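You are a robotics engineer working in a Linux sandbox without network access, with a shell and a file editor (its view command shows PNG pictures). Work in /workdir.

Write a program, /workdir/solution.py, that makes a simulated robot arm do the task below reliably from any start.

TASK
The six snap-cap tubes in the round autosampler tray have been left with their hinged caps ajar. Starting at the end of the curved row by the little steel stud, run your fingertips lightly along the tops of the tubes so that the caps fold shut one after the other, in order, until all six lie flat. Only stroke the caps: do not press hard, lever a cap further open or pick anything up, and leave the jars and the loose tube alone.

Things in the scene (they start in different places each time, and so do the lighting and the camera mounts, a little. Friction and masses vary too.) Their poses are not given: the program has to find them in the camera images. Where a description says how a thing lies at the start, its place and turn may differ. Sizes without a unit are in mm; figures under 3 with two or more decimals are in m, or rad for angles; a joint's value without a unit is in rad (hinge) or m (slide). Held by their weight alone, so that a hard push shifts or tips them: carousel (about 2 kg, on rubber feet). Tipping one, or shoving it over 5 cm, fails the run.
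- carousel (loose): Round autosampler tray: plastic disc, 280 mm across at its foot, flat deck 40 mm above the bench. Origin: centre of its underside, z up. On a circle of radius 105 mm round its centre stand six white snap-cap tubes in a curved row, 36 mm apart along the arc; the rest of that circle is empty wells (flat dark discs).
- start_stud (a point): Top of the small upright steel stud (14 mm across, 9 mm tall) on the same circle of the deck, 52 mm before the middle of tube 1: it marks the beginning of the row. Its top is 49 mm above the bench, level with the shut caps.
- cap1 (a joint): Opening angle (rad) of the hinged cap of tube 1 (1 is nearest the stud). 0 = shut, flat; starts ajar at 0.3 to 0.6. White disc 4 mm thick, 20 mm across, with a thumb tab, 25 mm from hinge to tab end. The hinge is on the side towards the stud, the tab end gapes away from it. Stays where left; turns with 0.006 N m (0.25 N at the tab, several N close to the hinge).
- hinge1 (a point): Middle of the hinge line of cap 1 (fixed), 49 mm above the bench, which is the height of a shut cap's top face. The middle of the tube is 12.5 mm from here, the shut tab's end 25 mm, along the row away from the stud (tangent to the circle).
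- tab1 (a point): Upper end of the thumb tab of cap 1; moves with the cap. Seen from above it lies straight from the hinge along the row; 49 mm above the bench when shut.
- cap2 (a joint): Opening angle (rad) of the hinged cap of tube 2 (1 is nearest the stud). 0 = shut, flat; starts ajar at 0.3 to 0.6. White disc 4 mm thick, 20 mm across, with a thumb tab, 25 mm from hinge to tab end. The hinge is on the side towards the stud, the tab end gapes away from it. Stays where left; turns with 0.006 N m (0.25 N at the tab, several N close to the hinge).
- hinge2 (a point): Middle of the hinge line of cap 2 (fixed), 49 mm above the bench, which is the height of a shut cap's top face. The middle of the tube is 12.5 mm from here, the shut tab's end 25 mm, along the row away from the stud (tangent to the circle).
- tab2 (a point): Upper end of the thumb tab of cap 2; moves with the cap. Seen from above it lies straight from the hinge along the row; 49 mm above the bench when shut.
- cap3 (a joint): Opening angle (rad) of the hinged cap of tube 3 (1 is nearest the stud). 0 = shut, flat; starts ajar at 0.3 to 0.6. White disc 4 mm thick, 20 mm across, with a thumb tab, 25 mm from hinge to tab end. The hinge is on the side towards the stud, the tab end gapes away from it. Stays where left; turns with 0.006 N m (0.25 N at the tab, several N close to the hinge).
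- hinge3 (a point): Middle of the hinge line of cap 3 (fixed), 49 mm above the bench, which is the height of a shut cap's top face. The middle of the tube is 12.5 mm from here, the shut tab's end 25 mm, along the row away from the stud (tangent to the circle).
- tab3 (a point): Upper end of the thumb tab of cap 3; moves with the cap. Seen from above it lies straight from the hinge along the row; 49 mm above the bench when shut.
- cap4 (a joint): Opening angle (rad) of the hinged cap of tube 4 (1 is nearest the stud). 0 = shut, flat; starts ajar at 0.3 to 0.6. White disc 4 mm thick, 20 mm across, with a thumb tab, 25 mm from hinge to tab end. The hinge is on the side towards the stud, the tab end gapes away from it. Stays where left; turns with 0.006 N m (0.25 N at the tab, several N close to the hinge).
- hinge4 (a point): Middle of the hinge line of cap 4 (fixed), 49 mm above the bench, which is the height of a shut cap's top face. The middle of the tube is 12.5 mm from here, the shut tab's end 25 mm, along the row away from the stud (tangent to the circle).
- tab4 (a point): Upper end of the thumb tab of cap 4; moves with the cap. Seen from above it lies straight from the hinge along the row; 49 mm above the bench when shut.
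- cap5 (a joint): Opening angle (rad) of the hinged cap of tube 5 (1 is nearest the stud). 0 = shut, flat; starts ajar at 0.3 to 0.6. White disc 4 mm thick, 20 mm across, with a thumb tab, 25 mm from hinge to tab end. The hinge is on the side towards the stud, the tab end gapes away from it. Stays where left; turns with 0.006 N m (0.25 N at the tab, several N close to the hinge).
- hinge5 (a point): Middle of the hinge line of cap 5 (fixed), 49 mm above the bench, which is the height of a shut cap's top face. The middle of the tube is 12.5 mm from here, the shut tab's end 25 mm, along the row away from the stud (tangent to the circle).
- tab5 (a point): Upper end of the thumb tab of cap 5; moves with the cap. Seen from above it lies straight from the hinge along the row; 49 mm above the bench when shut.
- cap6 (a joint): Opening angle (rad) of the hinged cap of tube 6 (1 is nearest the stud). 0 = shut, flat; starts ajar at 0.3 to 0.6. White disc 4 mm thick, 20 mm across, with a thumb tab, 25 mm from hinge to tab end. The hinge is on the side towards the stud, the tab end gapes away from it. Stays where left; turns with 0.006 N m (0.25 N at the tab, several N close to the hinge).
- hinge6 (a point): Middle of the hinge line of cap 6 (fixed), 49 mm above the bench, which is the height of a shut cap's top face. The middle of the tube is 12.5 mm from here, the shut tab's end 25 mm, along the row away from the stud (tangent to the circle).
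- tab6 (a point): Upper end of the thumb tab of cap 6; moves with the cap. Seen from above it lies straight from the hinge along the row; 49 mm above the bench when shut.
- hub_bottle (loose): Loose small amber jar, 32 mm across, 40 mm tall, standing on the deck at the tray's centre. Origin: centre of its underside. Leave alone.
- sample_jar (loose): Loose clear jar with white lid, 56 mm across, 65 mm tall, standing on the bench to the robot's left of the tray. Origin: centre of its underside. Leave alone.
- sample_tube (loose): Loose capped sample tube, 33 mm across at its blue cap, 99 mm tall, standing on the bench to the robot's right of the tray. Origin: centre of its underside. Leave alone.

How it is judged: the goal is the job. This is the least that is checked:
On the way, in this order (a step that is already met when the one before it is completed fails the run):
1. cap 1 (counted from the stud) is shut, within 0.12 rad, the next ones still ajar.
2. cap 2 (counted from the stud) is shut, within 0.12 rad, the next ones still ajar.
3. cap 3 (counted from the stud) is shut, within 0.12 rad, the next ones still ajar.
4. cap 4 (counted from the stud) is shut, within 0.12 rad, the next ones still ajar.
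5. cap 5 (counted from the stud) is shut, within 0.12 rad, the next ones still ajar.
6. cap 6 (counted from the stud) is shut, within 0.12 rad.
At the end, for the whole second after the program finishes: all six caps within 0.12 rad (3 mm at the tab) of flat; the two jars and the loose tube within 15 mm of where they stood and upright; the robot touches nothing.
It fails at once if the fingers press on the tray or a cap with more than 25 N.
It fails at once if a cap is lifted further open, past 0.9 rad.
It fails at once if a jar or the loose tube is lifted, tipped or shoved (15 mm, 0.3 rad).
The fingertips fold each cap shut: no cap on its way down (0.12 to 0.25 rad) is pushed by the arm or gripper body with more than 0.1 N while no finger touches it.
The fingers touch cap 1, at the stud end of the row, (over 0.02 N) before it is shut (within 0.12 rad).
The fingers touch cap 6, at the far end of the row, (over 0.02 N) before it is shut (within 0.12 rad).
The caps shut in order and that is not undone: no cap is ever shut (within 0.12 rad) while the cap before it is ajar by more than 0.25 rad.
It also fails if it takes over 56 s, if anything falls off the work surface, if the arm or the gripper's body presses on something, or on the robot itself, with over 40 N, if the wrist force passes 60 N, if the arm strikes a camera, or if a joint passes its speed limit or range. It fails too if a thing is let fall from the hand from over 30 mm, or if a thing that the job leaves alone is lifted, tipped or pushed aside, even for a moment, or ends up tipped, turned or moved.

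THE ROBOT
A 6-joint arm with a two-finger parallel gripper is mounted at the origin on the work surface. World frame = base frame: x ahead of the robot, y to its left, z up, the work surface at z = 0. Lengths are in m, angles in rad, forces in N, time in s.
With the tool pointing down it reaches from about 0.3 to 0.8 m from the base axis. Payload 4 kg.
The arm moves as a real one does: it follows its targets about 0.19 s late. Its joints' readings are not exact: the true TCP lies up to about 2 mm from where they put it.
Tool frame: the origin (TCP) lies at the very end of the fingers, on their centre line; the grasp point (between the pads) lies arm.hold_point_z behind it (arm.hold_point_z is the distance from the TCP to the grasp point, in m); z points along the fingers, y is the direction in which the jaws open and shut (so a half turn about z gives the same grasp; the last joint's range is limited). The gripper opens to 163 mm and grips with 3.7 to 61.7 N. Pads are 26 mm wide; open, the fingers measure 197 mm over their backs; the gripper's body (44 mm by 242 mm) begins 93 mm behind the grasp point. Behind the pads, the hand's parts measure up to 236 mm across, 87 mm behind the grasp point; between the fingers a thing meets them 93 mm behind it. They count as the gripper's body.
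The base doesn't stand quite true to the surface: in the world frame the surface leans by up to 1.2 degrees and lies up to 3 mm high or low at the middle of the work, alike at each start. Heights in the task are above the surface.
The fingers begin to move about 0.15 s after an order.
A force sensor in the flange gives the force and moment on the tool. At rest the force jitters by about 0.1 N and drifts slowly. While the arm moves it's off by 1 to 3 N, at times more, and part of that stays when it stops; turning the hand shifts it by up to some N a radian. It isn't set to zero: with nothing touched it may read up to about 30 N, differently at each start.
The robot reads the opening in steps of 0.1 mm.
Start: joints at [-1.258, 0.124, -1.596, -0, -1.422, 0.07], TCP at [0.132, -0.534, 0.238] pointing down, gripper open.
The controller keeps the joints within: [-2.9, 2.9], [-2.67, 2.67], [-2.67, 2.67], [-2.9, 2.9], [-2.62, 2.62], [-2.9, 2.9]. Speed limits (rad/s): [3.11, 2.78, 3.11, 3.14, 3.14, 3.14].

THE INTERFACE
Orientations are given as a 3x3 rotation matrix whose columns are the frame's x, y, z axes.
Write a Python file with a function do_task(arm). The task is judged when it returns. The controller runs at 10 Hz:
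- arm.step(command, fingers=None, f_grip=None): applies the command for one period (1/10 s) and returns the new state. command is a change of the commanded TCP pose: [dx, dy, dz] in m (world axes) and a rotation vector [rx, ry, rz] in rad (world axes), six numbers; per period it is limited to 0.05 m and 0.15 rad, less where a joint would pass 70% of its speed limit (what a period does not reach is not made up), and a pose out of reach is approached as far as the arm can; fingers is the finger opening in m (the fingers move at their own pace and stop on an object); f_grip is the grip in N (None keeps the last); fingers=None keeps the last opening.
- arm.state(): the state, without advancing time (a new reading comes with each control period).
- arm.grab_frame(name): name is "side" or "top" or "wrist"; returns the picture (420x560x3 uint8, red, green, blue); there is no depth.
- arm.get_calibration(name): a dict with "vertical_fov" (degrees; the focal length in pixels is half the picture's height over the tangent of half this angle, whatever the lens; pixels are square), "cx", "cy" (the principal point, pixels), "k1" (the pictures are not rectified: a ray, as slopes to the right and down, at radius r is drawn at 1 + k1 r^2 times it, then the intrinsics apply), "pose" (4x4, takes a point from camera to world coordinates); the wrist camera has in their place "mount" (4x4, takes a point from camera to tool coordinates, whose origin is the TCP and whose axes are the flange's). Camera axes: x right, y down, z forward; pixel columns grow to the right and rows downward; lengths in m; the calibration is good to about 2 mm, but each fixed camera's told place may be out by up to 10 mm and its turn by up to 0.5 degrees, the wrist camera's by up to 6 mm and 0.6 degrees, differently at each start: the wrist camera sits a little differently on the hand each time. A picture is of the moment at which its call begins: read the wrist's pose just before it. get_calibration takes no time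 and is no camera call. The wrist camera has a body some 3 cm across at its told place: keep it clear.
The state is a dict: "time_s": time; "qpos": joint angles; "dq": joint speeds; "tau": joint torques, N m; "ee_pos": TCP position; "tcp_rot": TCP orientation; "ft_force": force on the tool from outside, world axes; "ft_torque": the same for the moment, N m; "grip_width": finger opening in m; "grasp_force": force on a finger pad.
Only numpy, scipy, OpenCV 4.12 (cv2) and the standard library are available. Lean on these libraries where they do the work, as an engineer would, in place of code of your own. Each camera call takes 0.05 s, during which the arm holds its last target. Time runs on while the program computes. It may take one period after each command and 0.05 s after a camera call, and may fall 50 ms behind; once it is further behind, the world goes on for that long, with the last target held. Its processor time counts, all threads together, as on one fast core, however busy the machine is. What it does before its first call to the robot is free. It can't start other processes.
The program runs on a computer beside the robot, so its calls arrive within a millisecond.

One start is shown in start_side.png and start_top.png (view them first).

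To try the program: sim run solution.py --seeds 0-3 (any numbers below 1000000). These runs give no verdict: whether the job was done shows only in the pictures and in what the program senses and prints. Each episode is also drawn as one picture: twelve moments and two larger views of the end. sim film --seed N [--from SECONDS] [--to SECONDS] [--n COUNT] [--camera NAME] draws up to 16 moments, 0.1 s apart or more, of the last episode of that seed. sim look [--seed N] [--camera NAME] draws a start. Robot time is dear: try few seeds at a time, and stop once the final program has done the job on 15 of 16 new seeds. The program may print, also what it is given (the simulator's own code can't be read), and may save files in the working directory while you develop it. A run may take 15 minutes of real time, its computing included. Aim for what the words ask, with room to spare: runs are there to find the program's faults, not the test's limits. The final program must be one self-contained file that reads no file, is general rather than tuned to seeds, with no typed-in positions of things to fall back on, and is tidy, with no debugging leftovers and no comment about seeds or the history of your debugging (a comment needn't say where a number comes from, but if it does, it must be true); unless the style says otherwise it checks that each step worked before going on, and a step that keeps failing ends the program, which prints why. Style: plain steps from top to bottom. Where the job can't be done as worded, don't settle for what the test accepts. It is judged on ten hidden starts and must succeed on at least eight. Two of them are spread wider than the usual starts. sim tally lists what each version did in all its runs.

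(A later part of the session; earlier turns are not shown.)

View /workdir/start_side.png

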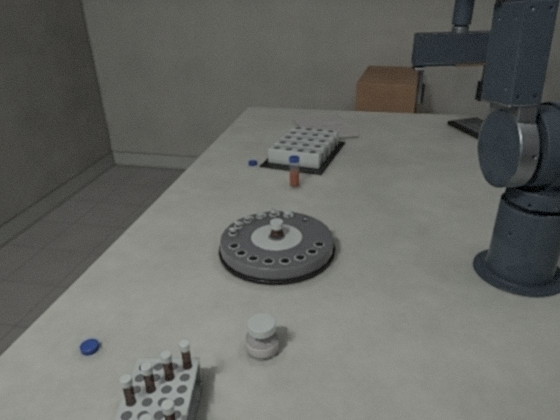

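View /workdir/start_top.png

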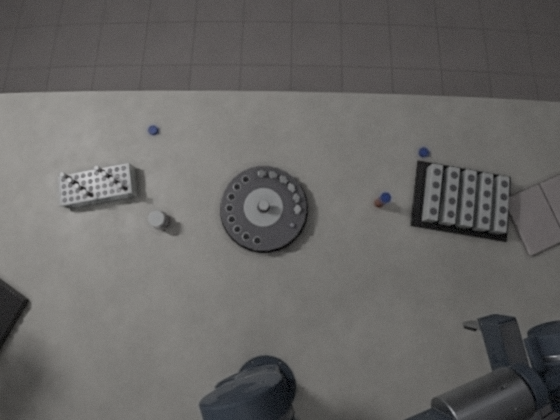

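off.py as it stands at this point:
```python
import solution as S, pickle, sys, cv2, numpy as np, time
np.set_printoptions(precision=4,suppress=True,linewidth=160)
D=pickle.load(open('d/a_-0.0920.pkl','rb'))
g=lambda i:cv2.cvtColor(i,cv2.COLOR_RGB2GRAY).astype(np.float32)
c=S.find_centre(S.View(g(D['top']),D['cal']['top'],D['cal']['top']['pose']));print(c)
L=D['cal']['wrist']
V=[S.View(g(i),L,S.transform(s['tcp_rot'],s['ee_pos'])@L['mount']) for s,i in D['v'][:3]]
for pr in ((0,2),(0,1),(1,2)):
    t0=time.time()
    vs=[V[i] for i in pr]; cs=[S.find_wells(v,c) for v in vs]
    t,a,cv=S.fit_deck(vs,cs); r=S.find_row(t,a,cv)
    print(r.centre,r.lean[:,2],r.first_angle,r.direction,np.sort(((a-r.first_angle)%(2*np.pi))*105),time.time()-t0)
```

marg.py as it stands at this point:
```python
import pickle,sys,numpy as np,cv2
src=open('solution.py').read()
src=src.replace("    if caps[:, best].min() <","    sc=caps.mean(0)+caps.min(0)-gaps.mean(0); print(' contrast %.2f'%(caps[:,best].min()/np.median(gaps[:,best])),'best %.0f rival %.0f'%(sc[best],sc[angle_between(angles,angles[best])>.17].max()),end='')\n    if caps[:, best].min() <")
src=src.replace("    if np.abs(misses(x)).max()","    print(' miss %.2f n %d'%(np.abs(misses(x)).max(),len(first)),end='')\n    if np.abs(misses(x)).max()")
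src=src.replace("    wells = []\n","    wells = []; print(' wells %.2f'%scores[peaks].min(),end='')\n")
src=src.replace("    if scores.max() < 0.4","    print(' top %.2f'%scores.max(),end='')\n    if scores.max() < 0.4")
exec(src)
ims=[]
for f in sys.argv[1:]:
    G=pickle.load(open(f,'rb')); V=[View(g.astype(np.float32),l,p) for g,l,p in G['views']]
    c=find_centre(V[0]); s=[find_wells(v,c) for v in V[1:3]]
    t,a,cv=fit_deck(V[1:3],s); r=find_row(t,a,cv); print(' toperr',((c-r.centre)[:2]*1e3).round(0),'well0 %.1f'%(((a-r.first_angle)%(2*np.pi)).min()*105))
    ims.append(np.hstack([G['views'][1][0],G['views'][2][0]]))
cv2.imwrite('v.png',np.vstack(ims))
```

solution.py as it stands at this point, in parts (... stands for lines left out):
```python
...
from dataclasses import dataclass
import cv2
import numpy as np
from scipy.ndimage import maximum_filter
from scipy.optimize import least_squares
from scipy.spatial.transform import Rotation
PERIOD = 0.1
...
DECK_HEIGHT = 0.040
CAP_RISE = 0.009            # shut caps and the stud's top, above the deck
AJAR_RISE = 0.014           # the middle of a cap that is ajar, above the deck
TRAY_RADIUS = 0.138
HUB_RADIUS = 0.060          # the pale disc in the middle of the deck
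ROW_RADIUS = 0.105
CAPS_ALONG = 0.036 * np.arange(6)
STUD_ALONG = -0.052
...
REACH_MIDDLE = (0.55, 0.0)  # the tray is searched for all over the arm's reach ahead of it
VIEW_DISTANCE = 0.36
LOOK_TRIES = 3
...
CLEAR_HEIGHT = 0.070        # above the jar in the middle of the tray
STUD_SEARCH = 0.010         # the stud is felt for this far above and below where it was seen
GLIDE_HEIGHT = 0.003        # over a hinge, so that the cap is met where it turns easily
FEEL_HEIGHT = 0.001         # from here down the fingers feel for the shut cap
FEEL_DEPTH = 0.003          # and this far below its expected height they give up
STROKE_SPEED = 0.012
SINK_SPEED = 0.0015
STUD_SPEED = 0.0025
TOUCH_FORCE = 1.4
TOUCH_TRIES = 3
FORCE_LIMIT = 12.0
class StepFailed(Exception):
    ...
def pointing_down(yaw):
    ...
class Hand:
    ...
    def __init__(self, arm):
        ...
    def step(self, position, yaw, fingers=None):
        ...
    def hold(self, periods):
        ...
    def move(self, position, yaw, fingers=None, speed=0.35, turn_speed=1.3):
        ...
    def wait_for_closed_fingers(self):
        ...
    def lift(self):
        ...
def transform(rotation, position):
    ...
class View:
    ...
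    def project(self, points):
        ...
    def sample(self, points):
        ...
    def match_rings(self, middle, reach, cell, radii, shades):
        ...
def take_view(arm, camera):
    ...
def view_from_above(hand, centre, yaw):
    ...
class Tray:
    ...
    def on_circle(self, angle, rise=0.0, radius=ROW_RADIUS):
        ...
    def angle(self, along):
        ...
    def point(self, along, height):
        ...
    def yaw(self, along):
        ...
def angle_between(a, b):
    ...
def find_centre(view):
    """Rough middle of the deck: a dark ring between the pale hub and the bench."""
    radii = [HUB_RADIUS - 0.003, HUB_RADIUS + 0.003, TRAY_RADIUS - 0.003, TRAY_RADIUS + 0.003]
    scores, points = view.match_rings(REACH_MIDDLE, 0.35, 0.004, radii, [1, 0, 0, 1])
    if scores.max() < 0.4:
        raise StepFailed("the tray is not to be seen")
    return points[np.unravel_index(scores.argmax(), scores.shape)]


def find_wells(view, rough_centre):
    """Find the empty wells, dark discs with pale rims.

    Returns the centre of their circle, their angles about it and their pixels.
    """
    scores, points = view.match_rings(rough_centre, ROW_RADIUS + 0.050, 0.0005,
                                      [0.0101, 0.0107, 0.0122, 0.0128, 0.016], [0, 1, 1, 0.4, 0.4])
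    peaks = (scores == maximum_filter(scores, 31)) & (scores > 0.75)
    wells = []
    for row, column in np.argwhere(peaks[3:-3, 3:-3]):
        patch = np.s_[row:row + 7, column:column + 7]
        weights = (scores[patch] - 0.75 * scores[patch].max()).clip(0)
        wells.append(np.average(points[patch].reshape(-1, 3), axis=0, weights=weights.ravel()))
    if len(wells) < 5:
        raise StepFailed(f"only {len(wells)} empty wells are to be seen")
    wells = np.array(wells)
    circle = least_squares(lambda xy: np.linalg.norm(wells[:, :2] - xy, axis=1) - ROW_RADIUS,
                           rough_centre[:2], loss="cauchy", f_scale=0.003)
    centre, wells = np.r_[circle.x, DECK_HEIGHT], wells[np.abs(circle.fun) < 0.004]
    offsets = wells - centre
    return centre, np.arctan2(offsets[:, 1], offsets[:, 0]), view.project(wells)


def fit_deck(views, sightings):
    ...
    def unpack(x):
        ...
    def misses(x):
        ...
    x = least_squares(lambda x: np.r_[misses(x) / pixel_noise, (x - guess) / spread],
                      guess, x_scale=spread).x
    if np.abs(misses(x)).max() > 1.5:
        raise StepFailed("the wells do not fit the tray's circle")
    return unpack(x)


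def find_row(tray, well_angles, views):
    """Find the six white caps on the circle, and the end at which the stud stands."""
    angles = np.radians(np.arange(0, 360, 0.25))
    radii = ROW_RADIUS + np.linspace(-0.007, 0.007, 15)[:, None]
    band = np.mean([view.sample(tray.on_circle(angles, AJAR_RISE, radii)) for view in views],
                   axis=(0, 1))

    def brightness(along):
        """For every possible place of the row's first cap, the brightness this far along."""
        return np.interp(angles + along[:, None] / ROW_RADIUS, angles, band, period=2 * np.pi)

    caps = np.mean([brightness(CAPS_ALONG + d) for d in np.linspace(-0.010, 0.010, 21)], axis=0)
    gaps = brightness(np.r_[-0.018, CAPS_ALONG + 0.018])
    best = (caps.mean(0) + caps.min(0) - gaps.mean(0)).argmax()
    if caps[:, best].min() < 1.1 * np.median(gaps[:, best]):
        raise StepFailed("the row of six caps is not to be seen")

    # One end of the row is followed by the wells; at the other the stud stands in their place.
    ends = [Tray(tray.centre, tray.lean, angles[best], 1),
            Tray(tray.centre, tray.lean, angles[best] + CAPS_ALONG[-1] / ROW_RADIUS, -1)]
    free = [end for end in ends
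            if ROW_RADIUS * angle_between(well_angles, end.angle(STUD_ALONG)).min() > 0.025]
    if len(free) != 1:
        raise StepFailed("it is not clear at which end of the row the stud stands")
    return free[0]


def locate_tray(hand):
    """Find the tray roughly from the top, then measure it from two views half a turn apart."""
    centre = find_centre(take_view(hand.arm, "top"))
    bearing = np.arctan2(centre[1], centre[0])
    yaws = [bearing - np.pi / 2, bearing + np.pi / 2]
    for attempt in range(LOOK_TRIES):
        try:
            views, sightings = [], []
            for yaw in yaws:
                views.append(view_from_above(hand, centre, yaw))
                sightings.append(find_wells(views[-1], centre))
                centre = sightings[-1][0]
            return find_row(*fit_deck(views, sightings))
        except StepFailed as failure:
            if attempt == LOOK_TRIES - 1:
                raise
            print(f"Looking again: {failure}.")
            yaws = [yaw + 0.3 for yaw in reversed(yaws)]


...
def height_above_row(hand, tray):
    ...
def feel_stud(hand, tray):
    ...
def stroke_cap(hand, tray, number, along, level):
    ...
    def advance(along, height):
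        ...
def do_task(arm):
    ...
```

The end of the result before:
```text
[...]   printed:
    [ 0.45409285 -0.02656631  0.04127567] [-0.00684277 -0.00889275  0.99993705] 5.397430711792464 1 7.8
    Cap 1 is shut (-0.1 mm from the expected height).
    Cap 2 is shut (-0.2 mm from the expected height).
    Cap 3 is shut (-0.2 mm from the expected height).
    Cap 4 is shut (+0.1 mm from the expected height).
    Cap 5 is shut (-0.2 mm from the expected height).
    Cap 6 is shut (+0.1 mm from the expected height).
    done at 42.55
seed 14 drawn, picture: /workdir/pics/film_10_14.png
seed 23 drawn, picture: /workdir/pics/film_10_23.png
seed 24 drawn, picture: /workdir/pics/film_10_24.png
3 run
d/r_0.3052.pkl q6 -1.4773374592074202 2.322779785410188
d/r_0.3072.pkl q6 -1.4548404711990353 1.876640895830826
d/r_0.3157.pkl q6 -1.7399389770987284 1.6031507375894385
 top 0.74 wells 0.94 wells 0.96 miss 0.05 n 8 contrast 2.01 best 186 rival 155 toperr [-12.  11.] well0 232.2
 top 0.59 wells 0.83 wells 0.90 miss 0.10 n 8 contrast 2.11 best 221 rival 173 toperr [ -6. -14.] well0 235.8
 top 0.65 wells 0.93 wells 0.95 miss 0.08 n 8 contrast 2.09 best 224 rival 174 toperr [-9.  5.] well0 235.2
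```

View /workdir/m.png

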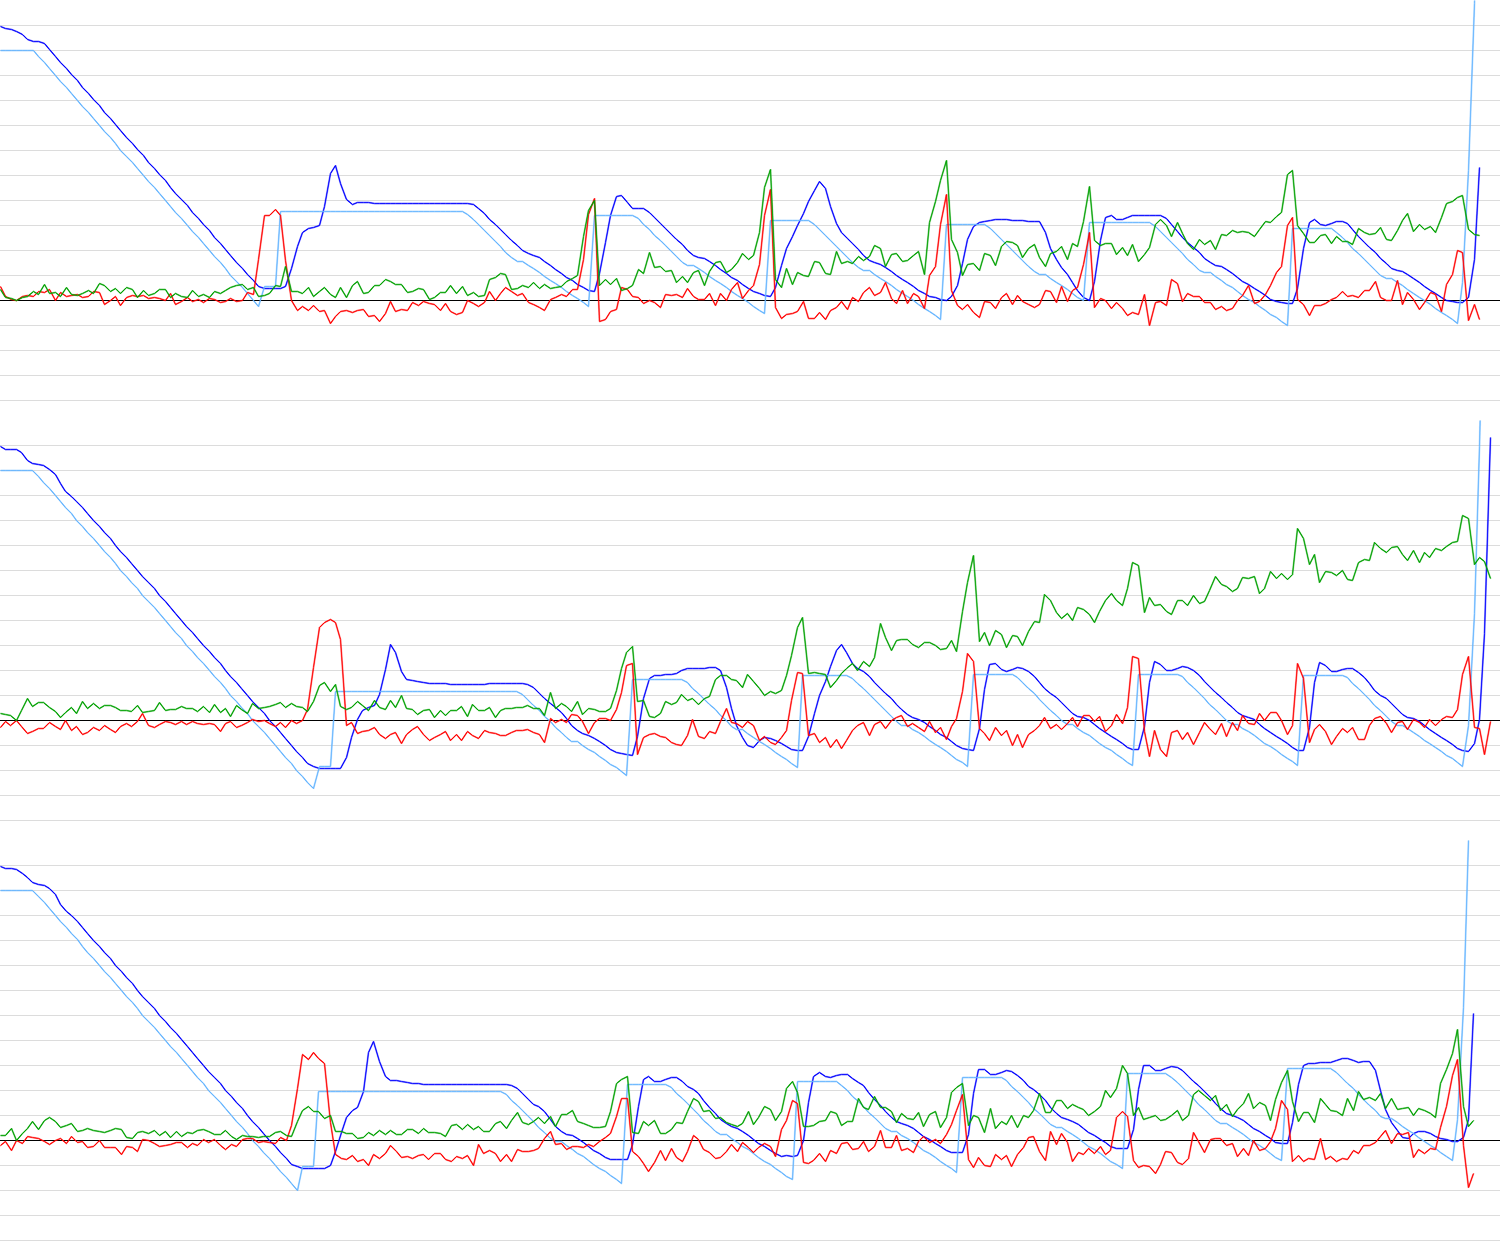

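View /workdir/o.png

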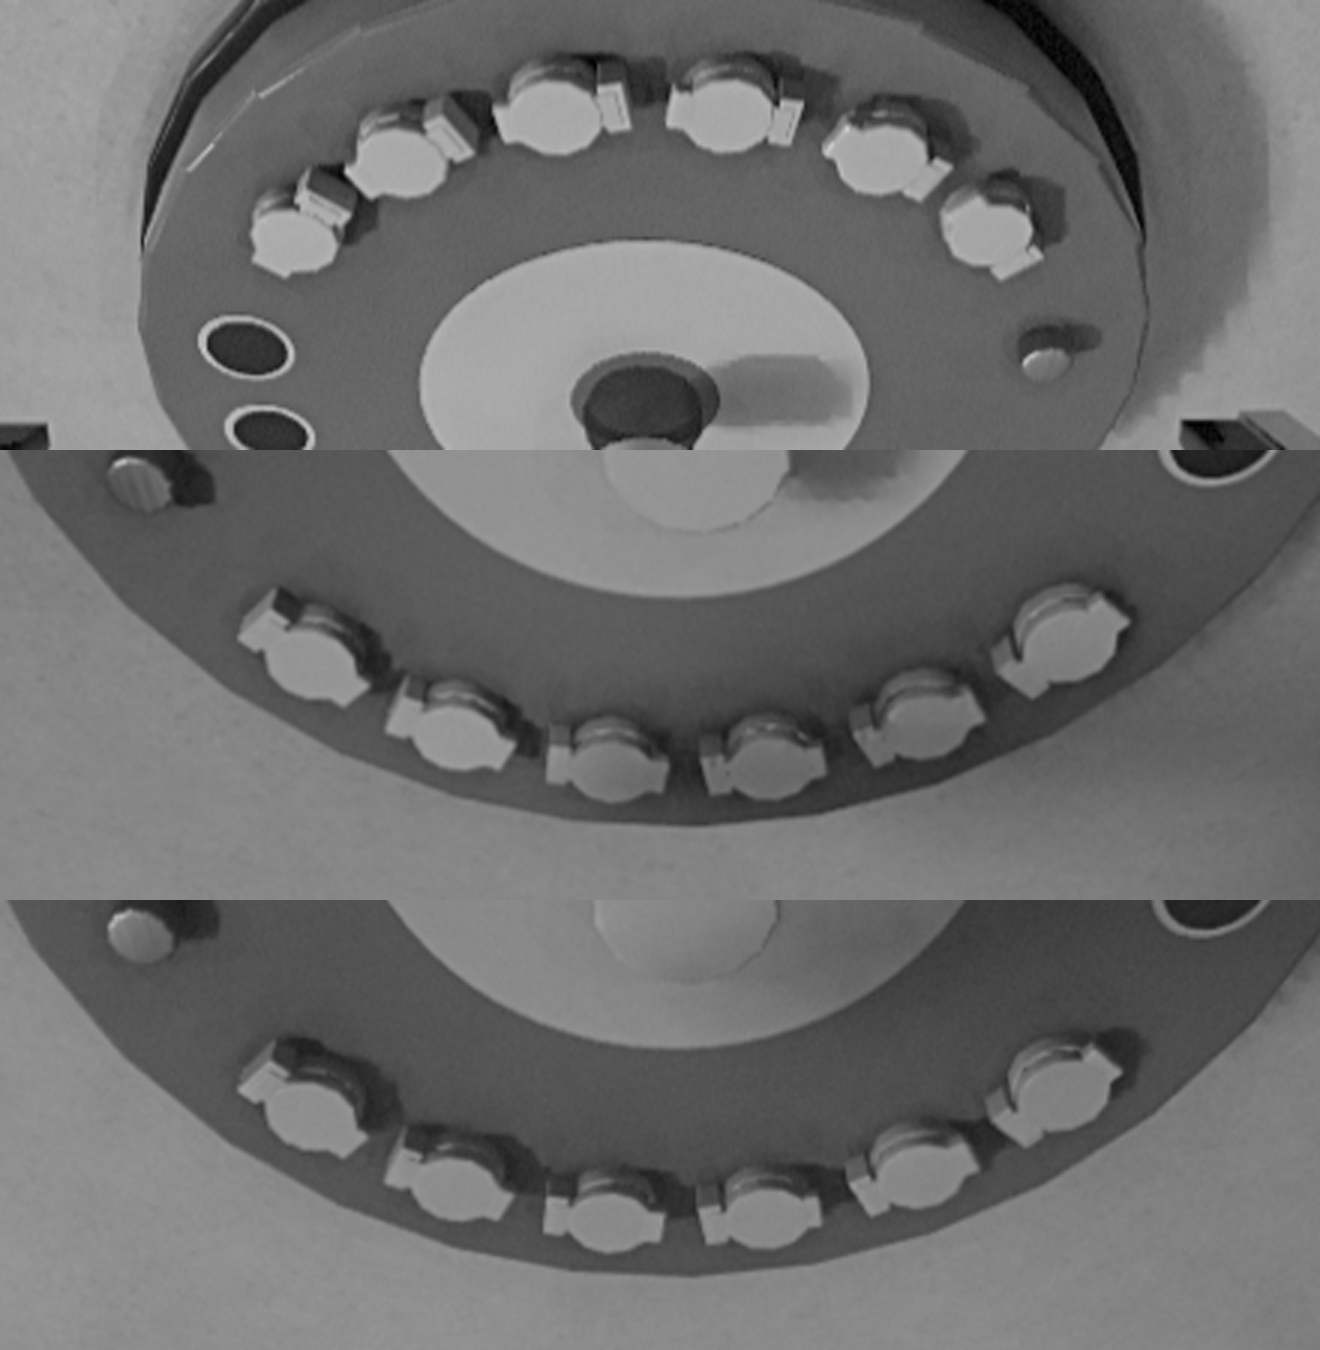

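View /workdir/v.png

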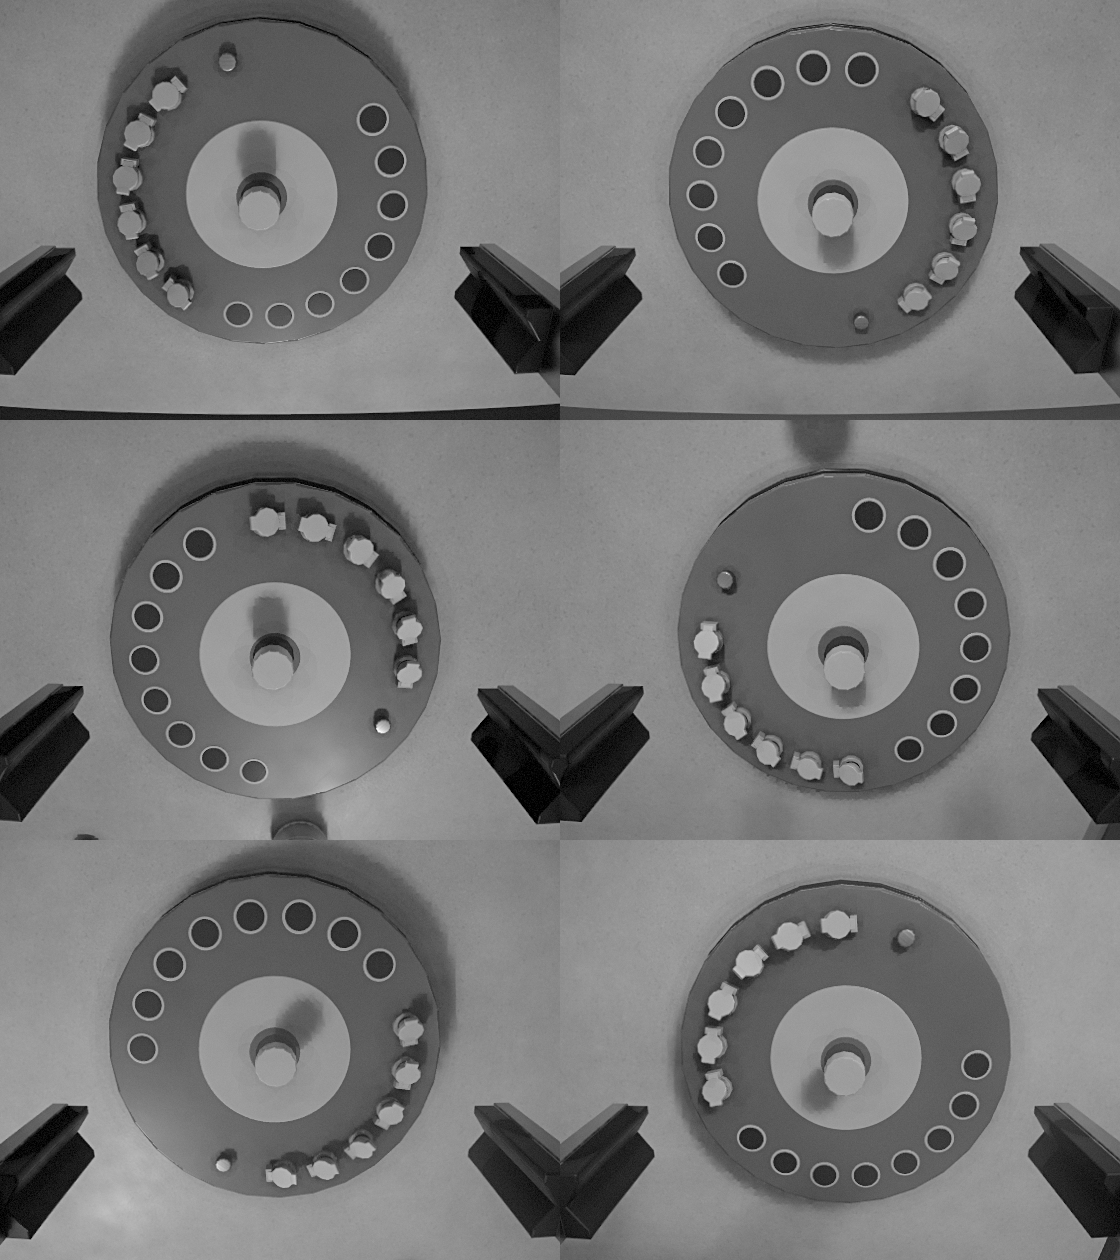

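```bash
cd /workdir; python3 - <<'E'
s=open('solution.py').read()
a=s.index('    radii = ROW_RADIUS + np.linspace'); b=s.index('    # One end of the row')
s=s[:a]+'''
    def ring(rise, radii):
        """Brightness round the tray, from the darker view at each place so as to drop glare."""
        points = tray.on_circle(angles, rise, radii[:, None])
        return np.min([view.sample(points) for view in views], axis=0)

    band = ring(AJAR_RISE, ROW_RADIUS + np.linspace(-0.006, 0.006, 13)).mean(axis=0)
    bare_deck = ring(0.0, np.linspace(0.068, 0.078, 11)).mean(axis=0)

    def whiteness(along):
        """For every possible place of the row's first cap, the contrast this far along."""
        return np.interp(angles + along[:, None] / ROW_RADIUS, angles, band / bare_deck - 1,
                         period=2 * np.pi)

    caps = np.mean([whiteness(CAPS_ALONG + d) for d in np.linspace(-0.010, 0.010, 21)], axis=0)
    gaps = whiteness(np.r_[-0.018, CAPS_ALONG + 0.018])
    best = (caps.mean(0) + caps.min(0) - gaps.mean(0)).argmax()
    if caps[:, best].min() < 0.05:
        raise StepFailed("the row of six caps is not to be seen")

'''+s[b:]
open('sol2.py','w').write(s)
m=open('marg.py').read().replace("'solution.py'","'sol2.py'").replace("caps[:,best].min()/np.median(gaps[:,best])","caps[:,best].min()").replace("best %.0f rival %.0f","best %.2f rival %.2f")
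open('marg2.py','w').write(m)
E
python3 marg2.py old/r_* d/r_*
```

```text
 top 0.69 wells 0.94 wells 0.94 miss 0.06 n 8 contrast 0.15 best 0.80 rival 0.65 toperr [-15.  -0.] well0 231.7
 top 0.66 wells 0.94 wells 0.93 miss 0.06 n 8 contrast 0.33 best 0.95 rival 0.52 toperr [ -3. -10.] well0 232.7
 top 0.62 wells 0.86 wells 0.91 miss 0.05 n 8 contrast 0.27 best 0.99 rival 0.55 toperr [3. 0.] well0 231.7
 top 0.74 wells 0.94 wells 0.96 miss 0.05 n 8 contrast 0.30 best 1.11 rival 0.71 toperr [-12.  11.] well0 233.1
 top 0.59 wells 0.83 wells 0.90 miss 0.10 n 8 contrast 0.49 best 1.40 rival 0.80 toperr [ -6. -14.] well0 235.8
 top 0.65 wells 0.93 wells 0.95 miss 0.08 n 8 contrast 0.50 best 1.41 rival 0.78 toperr [-9.  5.] well0 235.2
```

```bash
cd /workdir; python3 marg2.py old/r_* >/dev/null
```

View /workdir/v.png

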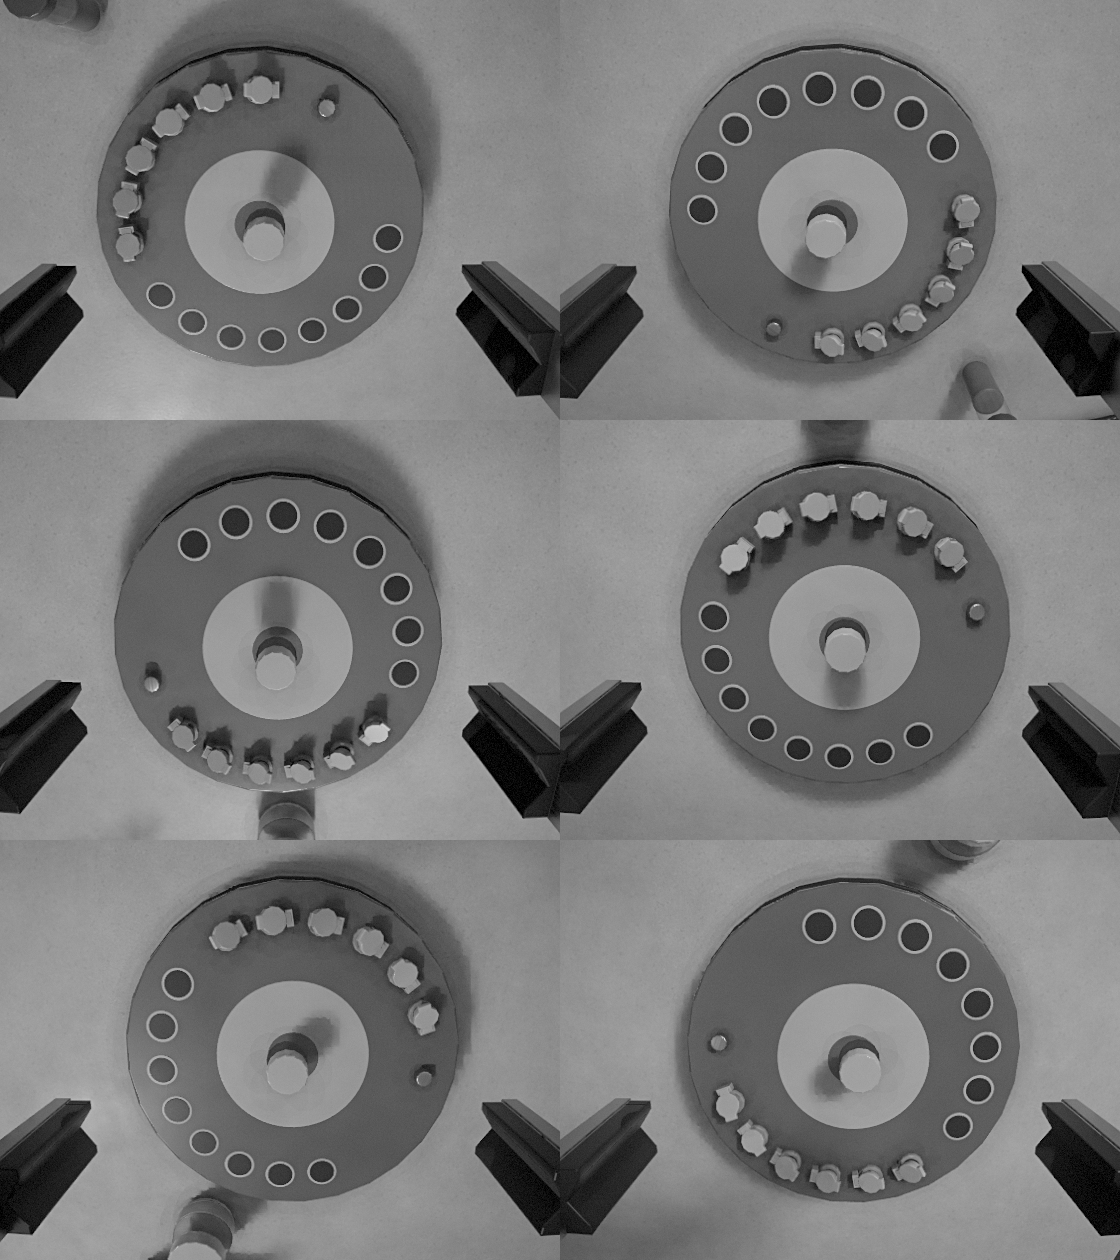

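```bash
cd /workdir; python3 - <<'E'
s=open('solution.py').read()
a=s.index('def find_row'); b=s.index('def locate_tray')
s=s[:a]+'''def find_row(tray, well_angles, views):
    """Place the row where six pale caps show, trying every start and both directions.

    Wells follow closely on the row's last tube; the stud's end of it is free of them.
    """
    angles = np.radians(np.arange(0, 360, 0.25))
    points = tray.on_circle(angles, AJAR_RISE, ROW_RADIUS + np.linspace(-0.006, 0.006, 13)[:, None])
    band = np.min([view.sample(points) for view in views], axis=0).mean(axis=0)  # drops glare
    to_well = ROW_RADIUS * angle_between(angles[:, None], well_angles).min(axis=1)

    def along_row(values, along, direction):
        """The values at these places along the row, for every start of the row."""
        return np.interp(angles + direction * along[:, None] / ROW_RADIUS, angles, values,
                         period=2 * np.pi)

    candidates = []
    for direction in (1, -1):
        caps = np.mean([along_row(band, CAPS_ALONG + shift, direction)
                        for shift in np.linspace(-0.010, 0.010, 21)], axis=0)
        gaps = along_row(band, np.r_[-0.018, CAPS_ALONG + 0.018], direction).mean(axis=0)
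        room = along_row(to_well, np.r_[STUD_ALONG, CAPS_ALONG], direction)
        possible = (room.min(axis=0) > 0.025) & (room[-1] < 0.070) & (caps.min(axis=0) > gaps)
        scores = caps.mean(axis=0) - gaps
        candidates += [(scores[i], angles[i], direction) for i in np.flatnonzero(possible)]
    if not candidates:
        raise StepFailed("the row of six caps is not to be seen")
    _, first_angle, direction = max(candidates)
    return Tray(tray.centre, tray.lean, first_angle, direction)


'''+s[b:]
s=s.replace("(scores > 0.75)","(scores > 0.65)")
open('solution.py','w').write(s)
m=open('marg.py').read().split('\n')
m[2]='''src=src.replace("    return Tray(tray.centre, tray.lean, first_angle","    print(' best %.0f'%_,'rival',max([c[0].round() for c in candidates if c[2]!=direction or angle_between(c[1],first_angle)>.12],default=None),end='')\\n    return Tray(tray.centre, tray.lean, first_angle").replace("        candidates +=","        i=np.where(possible,scores,-99).argmax(); print(' ratio %.2f'%(caps[:,i].min()/gaps[i]) if possible.any() else '',end='')\\n        candidates +=")'''
open('marg.py','w').write('\n'.join(m))
E
python3 marg.py old/r_* d/r_*; python3 off.py
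```

```text
 top 0.69 wells 0.94 wells 0.94 miss 0.06 n 8 ratio 1.96 ratio 1.34 best 62 rival 40.0 toperr [-15.  -0.] well0 231.2
 top 0.66 wells 0.94 wells 0.93 miss 0.06 n 8 ratio 1.62 ratio 1.09 best 58 rival 28.0 toperr [ -3. -10.] well0 232.7
 top 0.62 wells 0.86 wells 0.91 miss 0.05 n 8 ratio 1.91 best 64 rival None toperr [3. 0.] well0 231.7
 top 0.74 wells 0.94 wells 0.96 miss 0.05 n 8 ratio 2.26 ratio 1.36 best 72 rival 44.0 toperr [-12.  11.] well0 233.1
 top 0.59 wells 0.83 wells 0.90 miss 0.10 n 8 ratio 2.26 ratio 1.25 best 85 rival 51.0 toperr [ -6. -14.] well0 235.8
 top 0.65 wells 0.93 wells 0.95 miss 0.08 n 8 ratio 2.18 ratio 1.15 best 84 rival 41.0 toperr [-9.  5.] well0 235.2
[0.55  0.008 0.04 ]
[ 0.5655 -0.0018  0.0426] [-0.0046 -0.0094  0.9999] 1.8718656227639185 1 [233.9461 269.9616 305.968  341.9785 377.9362 413.9555 449.95   485.9302] 0.3960146903991699
[ 0.5655 -0.0018  0.0425] [-0.0056 -0.0058  1.    ] 1.8762289458939043 1 [233.5116 269.5218 305.5445 341.4754 377.4389 413.4471 449.4366 485.4323] 0.21803069114685059
[ 0.5655 -0.0018  0.0426] [-0.0044 -0.0096  0.9999] 1.88059226902389 1 [233.0481 269.0517 305.046  341.0439 377.0289 413.0203 449.0544 485.0224] 0.22069692611694336
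```

```bash
cd /workdir; sed -i 's/if scores.max() < 0.4:/if scores.max() < 0.35:/' solution.py; sed -n '1,48p;160,400p' solution.py; awk 'length>100' solution.py; sim run solution.py --seeds 1000-1003
```

```text
"""Stroke the six snap caps of the autosampler tray shut, starting at the stud.

The top camera finds the tray and the wrist camera measures it. The closed
fingertips feel the stud for the height of a shut cap, then run along the row,
folding each cap down until they feel it rest on its tube.
Lengths are in m, angles in rad, forces in N.
"""
from dataclasses import dataclass

import cv2
import numpy as np
from scipy.ndimage import maximum_filter
from scipy.optimize import least_squares
from scipy.spatial.transform import Rotation

PERIOD = 0.1

# The tray. "Along" is arc length on the row's circle, from the middle of tube 1.
DECK_HEIGHT = 0.040
CAP_RISE = 0.009            # shut caps and the stud's top, above the deck
AJAR_RISE = 0.014           # the middle of a cap that is ajar, above the deck
TRAY_RADIUS = 0.138
HUB_RADIUS = 0.060          # the pale disc in the middle of the deck
ROW_RADIUS = 0.105
CAPS_ALONG = 0.036 * np.arange(6)
STUD_ALONG = -0.052

# Looking.
REACH_MIDDLE = (0.55, 0.0)  # the tray is searched for all over the arm's reach ahead of it
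VIEW_DISTANCE = 0.36
LOOK_TRIES = 3

# Touching. Heights are those of the fingertips above a shut cap.
CLEAR_HEIGHT = 0.070        # above the jar in the middle of the tray
STUD_SEARCH = 0.010         # the stud is felt for this far above and below where it was seen
GLIDE_HEIGHT = 0.003        # over a hinge, so that the cap is met where it turns easily
FEEL_HEIGHT = 0.001         # from here down the fingers feel for the shut cap
FEEL_DEPTH = 0.003          # and this far below its expected height they give up
STROKE_SPEED = 0.012
SINK_SPEED = 0.0015
STUD_SPEED = 0.0025
TOUCH_FORCE = 1.4
TOUCH_TRIES = 3
FORCE_LIMIT = 12.0


class StepFailed(Exception):
    """A step did not work; the message says why."""
    hand.move(centre - VIEW_DISTANCE * mount[:, 2] - mount[:, 3], yaw)
    return take_view(hand.arm, "wrist")


# ------------------------------------------------------------------ the tray

@dataclass
class Tray:
    """The deck's pose and, once found, where the row begins and which way it runs."""
    centre: np.ndarray
    lean: np.ndarray
    first_angle: float = 0.0
    direction: int = 1

    def on_circle(self, angle, rise=0.0, radius=ROW_RADIUS):
        local = np.broadcast_arrays(radius * np.cos(angle), radius * np.sin(angle), rise)
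        return self.centre + np.stack(local, axis=-1) @ self.lean.T

    def angle(self, along):
        return self.first_angle + self.direction * along / ROW_RADIUS

    def point(self, along, height):
        """The point on the row at a given height above the shut caps."""
        return self.on_circle(self.angle(along), CAP_RISE + height)

    def yaw(self, along):
        """Hand yaw with the jaws across the row, in the half turn that suits joint 6."""
        bearing = np.arctan2(self.centre[1], self.centre[0])
        half_turns = round((self.angle(CAPS_ALONG.mean()) + np.pi / 2 - bearing) / np.pi)
        return self.angle(np.clip(along, 0, CAPS_ALONG[-1])) + np.pi / 2 - half_turns * np.pi


def angle_between(a, b):
    return np.abs((a - b + np.pi) % (2 * np.pi) - np.pi)


def find_centre(view):
    """Rough middle of the deck: a dark ring between the pale hub and the bench."""
    radii = [HUB_RADIUS - 0.003, HUB_RADIUS + 0.003, TRAY_RADIUS - 0.003, TRAY_RADIUS + 0.003]
    scores, points = view.match_rings(REACH_MIDDLE, 0.35, 0.004, radii, [1, 0, 0, 1])
    if scores.max() < 0.35:
        raise StepFailed("the tray is not to be seen")
    return points[np.unravel_index(scores.argmax(), scores.shape)]


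def find_wells(view, rough_centre):
    """Find the empty wells, dark discs with pale rims.

    Returns the centre of their circle, their angles about it and their pixels.
    """
    scores, points = view.match_rings(rough_centre, ROW_RADIUS + 0.050, 0.0005,
                                      [0.0101, 0.0107, 0.0122, 0.0128, 0.016], [0, 1, 1, 0.4, 0.4])
    peaks = (scores == maximum_filter(scores, 31)) & (scores > 0.65)
    wells = []
    for row, column in np.argwhere(peaks[3:-3, 3:-3]):
        patch = np.s_[row:row + 7, column:column + 7]
        weights = (scores[patch] - 0.75 * scores[patch].max()).clip(0)
        wells.append(np.average(points[patch].reshape(-1, 3), axis=0, weights=weights.ravel()))
    if len(wells) < 5:
        raise StepFailed(f"only {len(wells)} empty wells are to be seen")
    wells = np.array(wells)
    circle = least_squares(lambda xy: np.linalg.norm(wells[:, :2] - xy, axis=1) - ROW_RADIUS,
                           rough_centre[:2], loss="cauchy", f_scale=0.003)
    centre, wells = np.r_[circle.x, DECK_HEIGHT], wells[np.abs(circle.fun) < 0.004]
    offsets = wells - centre
    return centre, np.arctan2(offsets[:, 1], offsets[:, 0]), view.project(wells)


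def fit_deck(views, sightings):
    """Fit the deck's pose and the camera's mounting error to the wells in two views.

    Returns the tray, the wells' angles on it, and the views with corrected poses.
    """
    centres, (angles, other_angles), (pixels, other_pixels) = zip(*sightings)
    first, second = np.nonzero(angle_between(angles[:, None], other_angles) < 0.12)
    if len(first) < 5:
        raise StepFailed("the two wrist pictures show different wells")
    seen = np.array([pixels[first], other_pixels[second]])

    def unpack(x):
        tray = Tray(x[:3], Rotation.from_rotvec([x[3], x[4], 0]).as_matrix())
        error = transform(Rotation.from_rotvec(x[5:8]).as_matrix(), x[8:11])
        return tray, x[11:], [View(view.grey, view.lens, view.pose @ error) for view in views]

    def misses(x):
        tray, well_angles, corrected = unpack(x)
        return np.ravel([view.project(tray.on_circle(well_angles)) for view in corrected] - seen)

    guess = np.r_[np.mean(centres, axis=0), np.zeros(8), angles[first]]
    spread = np.r_[0.05, 0.05, 0.003, [0.015] * 2, [0.006] * 3, [0.003] * 3, np.ones(len(first))]
    pixel_noise = 0.15
    x = least_squares(lambda x: np.r_[misses(x) / pixel_noise, (x - guess) / spread],
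                      guess, x_scale=spread).x
    if np.abs(misses(x)).max() > 1.5:
        raise StepFailed("the wells do not fit the tray's circle")
    return unpack(x)


def find_row(tray, well_angles, views):
    """Place the row where six pale caps show, trying every start and both directions.

    Wells follow closely on the row's last tube; the stud's end of it is free of them.
    """
    angles = np.radians(np.arange(0, 360, 0.25))
    points = tray.on_circle(angles, AJAR_RISE, ROW_RADIUS + np.linspace(-0.006, 0.006, 13)[:, None])
    band = np.min([view.sample(points) for view in views], axis=0).mean(axis=0)  # drops glare
    to_well = ROW_RADIUS * angle_between(angles[:, None], well_angles).min(axis=1)

    def along_row(values, along, direction):
        """The values at these places along the row, for every start of the row."""
        return np.interp(angles + direction * along[:, None] / ROW_RADIUS, angles, values,
                         period=2 * np.pi)

    candidates = []
    for direction in (1, -1):
        caps = np.mean([along_row(band, CAPS_ALONG + shift, direction)
                        for shift in np.linspace(-0.010, 0.010, 21)], axis=0)
        gaps = along_row(band, np.r_[-0.018, CAPS_ALONG + 0.018], direction).mean(axis=0)
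        room = along_row(to_well, np.r_[STUD_ALONG, CAPS_ALONG], direction)
        possible = (room.min(axis=0) > 0.025) & (room[-1] < 0.070) & (caps.min(axis=0) > gaps)
        scores = caps.mean(axis=0) - gaps
        candidates += [(scores[i], angles[i], direction) for i in np.flatnonzero(possible)]
    if not candidates:
        raise StepFailed("the row of six caps is not to be seen")
    _, first_angle, direction = max(candidates)
    return Tray(tray.centre, tray.lean, first_angle, direction)


def locate_tray(hand):
    """Find the tray roughly from the top, then measure it from two views half a turn apart."""
    centre = find_centre(take_view(hand.arm, "top"))
    bearing = np.arctan2(centre[1], centre[0])
    yaws = [bearing - np.pi / 2, bearing + np.pi / 2]
    for attempt in range(LOOK_TRIES):
        try:
            views, sightings = [], []
            for yaw in yaws:
                views.append(view_from_above(hand, centre, yaw))
                sightings.append(find_wells(views[-1], centre))
                centre = sightings[-1][0]
            return find_row(*fit_deck(views, sightings))
        except StepFailed as failure:
            if attempt == LOOK_TRIES - 1:
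                raise
            print(f"Looking again: {failure}.")
            yaws = [yaw + 0.3 for yaw in reversed(yaws)]


# ------------------------------------------------------------------ the stroke

def height_above_row(hand, tray):
    """Height of the fingertips above the shut caps' plane, as the cameras placed it."""
    return (hand.state["ee_pos"] - tray.centre) @ tray.lean[:, 2] - CAP_RISE


def feel_stud(hand, tray):
    """Lower the closed fingers on to the stud; return the height at which they touch."""
    yaw = tray.yaw(STUD_ALONG)
    hand.move(tray.point(STUD_ALONG, CLEAR_HEIGHT), yaw, fingers=0.0)
    hand.wait_for_closed_fingers()
    hand.move(tray.point(STUD_ALONG, STUD_SEARCH), yaw, speed=0.12)

    start = STUD_SEARCH
    for _ in range(TOUCH_TRIES):
        forces = [hand.hold(2)[2]] * 6
        for height in np.arange(start, -STUD_SEARCH, -STUD_SPEED * PERIOD):
            forces.append(hand.step(tray.point(STUD_ALONG, height), yaw)[2])
            if forces[-1] - np.median(forces[-7:-2]) > TOUCH_FORCE:
                break
        else:
            raise StepFailed("the stud was not felt where it was seen")

        # A real touch, unlike sensor noise, lasts while the arm rests and ends when it rises.
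        level = height_above_row(hand, tray)
        start = level + GLIDE_HEIGHT
        hand.step(tray.point(STUD_ALONG, level), yaw)
        pressed = hand.hold(2)[2]
        hand.step(tray.point(STUD_ALONG, start), yaw)
        hand.hold(4)
        if pressed - hand.hold(2)[2] > TOUCH_FORCE / 2:
            return level
    raise StepFailed("no touch on the stud could be confirmed")


def stroke_cap(hand, tray, number, along, level):
    """Run on from `along` over one cap until it is felt to lie on its tube.

    `level` is the height at which a shut cap is expected. Returns how far along
    the row the fingers have come, and the height at which the cap was felt.
    """
    middle = CAPS_ALONG[number - 1]
    stride = STROKE_SPEED * PERIOD
    forces = []

    def advance(along, height):
        forces.append(hand.step(tray.point(along, level + height), tray.yaw(along)))
        if len(forces) > 4 and np.linalg.norm(forces[-1] - forces[3]) > FORCE_LIMIT:
            raise StepFailed(f"the fingers met too much resistance at cap {number}")

    # Pass over the hinge, then slope down so that the fingers' front edge folds the cap.
    while along < middle - 0.008:
        along += stride
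        advance(along, np.interp(along - middle, [-0.019, -0.008], [GLIDE_HEIGHT, FEEL_HEIGHT]))

    # Keep going and sink gently: a shut cap is a firm stop, unlike one that still turns.
    # A stop that comes higher than expected has to be firmer to be believed.
    free = np.median(forces[-4:], axis=0)
    for height in np.arange(FEEL_HEIGHT, -FEEL_DEPTH, -SINK_SPEED * PERIOD):
        along = min(along + stride, middle + 0.007)
        advance(along, height)
        felt = height_above_row(hand, tray)
        needed = TOUCH_FORCE if felt < level + FEEL_HEIGHT else 2 * TOUCH_FORCE
        if forces[-1][2] - free[2] > needed:
            return along, felt
    raise StepFailed(f"cap {number} was not felt to shut")


def do_task(arm):
    hand = Hand(arm)
    try:
        tray = locate_tray(hand)
    except StepFailed as failure:
        print(f"Stopped before touching anything: {failure}.")
        return

    try:
        along, level = STUD_ALONG, feel_stud(hand, tray)
        for number in range(1, len(CAPS_ALONG) + 1):
            along, felt = stroke_cap(hand, tray, number, along, level)
            print(f"Cap {number} is shut ({(felt - level) * 1000:+.1f} mm from the expected height).")
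            level = felt
    except StepFailed as failure:
        print(f"Stopped: {failure}.")
    hand.lift()
            print(f"Cap {number} is shut ({(felt - level) * 1000:+.1f} mm from the expected height).")
seed 1000: ran (42.75 s)
  peaks (forces smoothed over 0.04 s; joint_speed as a share of its limit): {'wrist_N': 7.05, 'joint_speed': 0.38}
  printed:
    Cap 1 is shut (+0.4 mm from the expected height).
    Cap 2 is shut (-0.1 mm from the expected height).
    Cap 3 is shut (+0.1 mm from the expected height).
    Cap 4 is shut (-0.0 mm from the expected height).
    Cap 5 is shut (-0.1 mm from the expected height).
    Cap 6 is shut (-0.0 mm from the expected height).
seed 1001: ran (41.15 s)
  peaks (forces smoothed over 0.04 s; joint_speed as a share of its limit): {'wrist_N': 13.5, 'joint_speed': 0.38}
  printed:
    Cap 1 is shut (+0.4 mm from the expected height).
    Cap 2 is shut (+0.1 mm from the expected height).
    Cap 3 is shut (+0.1 mm from the expected height).
    Cap 4 is shut (+0.1 mm from the expected height).
    Cap 5 is shut (+0.1 mm from the expected height).
    Cap 6 is shut (-0.0 mm from the expected height).
seed 1002: ran (41.92 s, 0.07 s of it while the program computed)
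  peaks (forces smoothed over 0.04 s; joint_speed as a share of its limit): {'wrist_N': 8.59, 'joint_speed': 0.37}
  printed:
    Cap 1 is shut (+0.2 mm from the expected height).
    Cap 2 is shut (-0.1 mm from the expected height).
    Cap 3 is shut (-0.2 mm from the expected height).
    Cap 4 is shut (-0.1 mm from the expected height).
    Cap 5 is shut (-0.2 mm from the expected height).
    Cap 6 is shut (-0.2 mm from the expected height).
seed 1003: ran (43.3 s, 0.05 s of it while the program computed)
  peaks (forces smoothed over 0.04 s; joint_speed as a share of its limit): {'wrist_N': 4.86, 'joint_speed': 0.37}
  printed:
    Cap 1 is shut (+0.1 mm from the expected height).
    Cap 2 is shut (-0.1 mm from the expected height).
    Cap 3 is shut (-0.1 mm from the expected height).
    Cap 4 is shut (-0.1 mm from the expected height).
    Cap 5 is shut (-0.0 mm from the expected height).
    Cap 6 is shut (+0.0 mm from the expected height).
seed 1000 drawn, picture: /workdir/pics/film_14_1000.png
seed 1001 drawn, picture: /workdir/pics/film_14_1001.png
seed 1002 drawn, picture: /workdir/pics/film_14_1002.png
seed 1003 drawn, picture: /workdir/pics/film_14_1003.png
4 run
```

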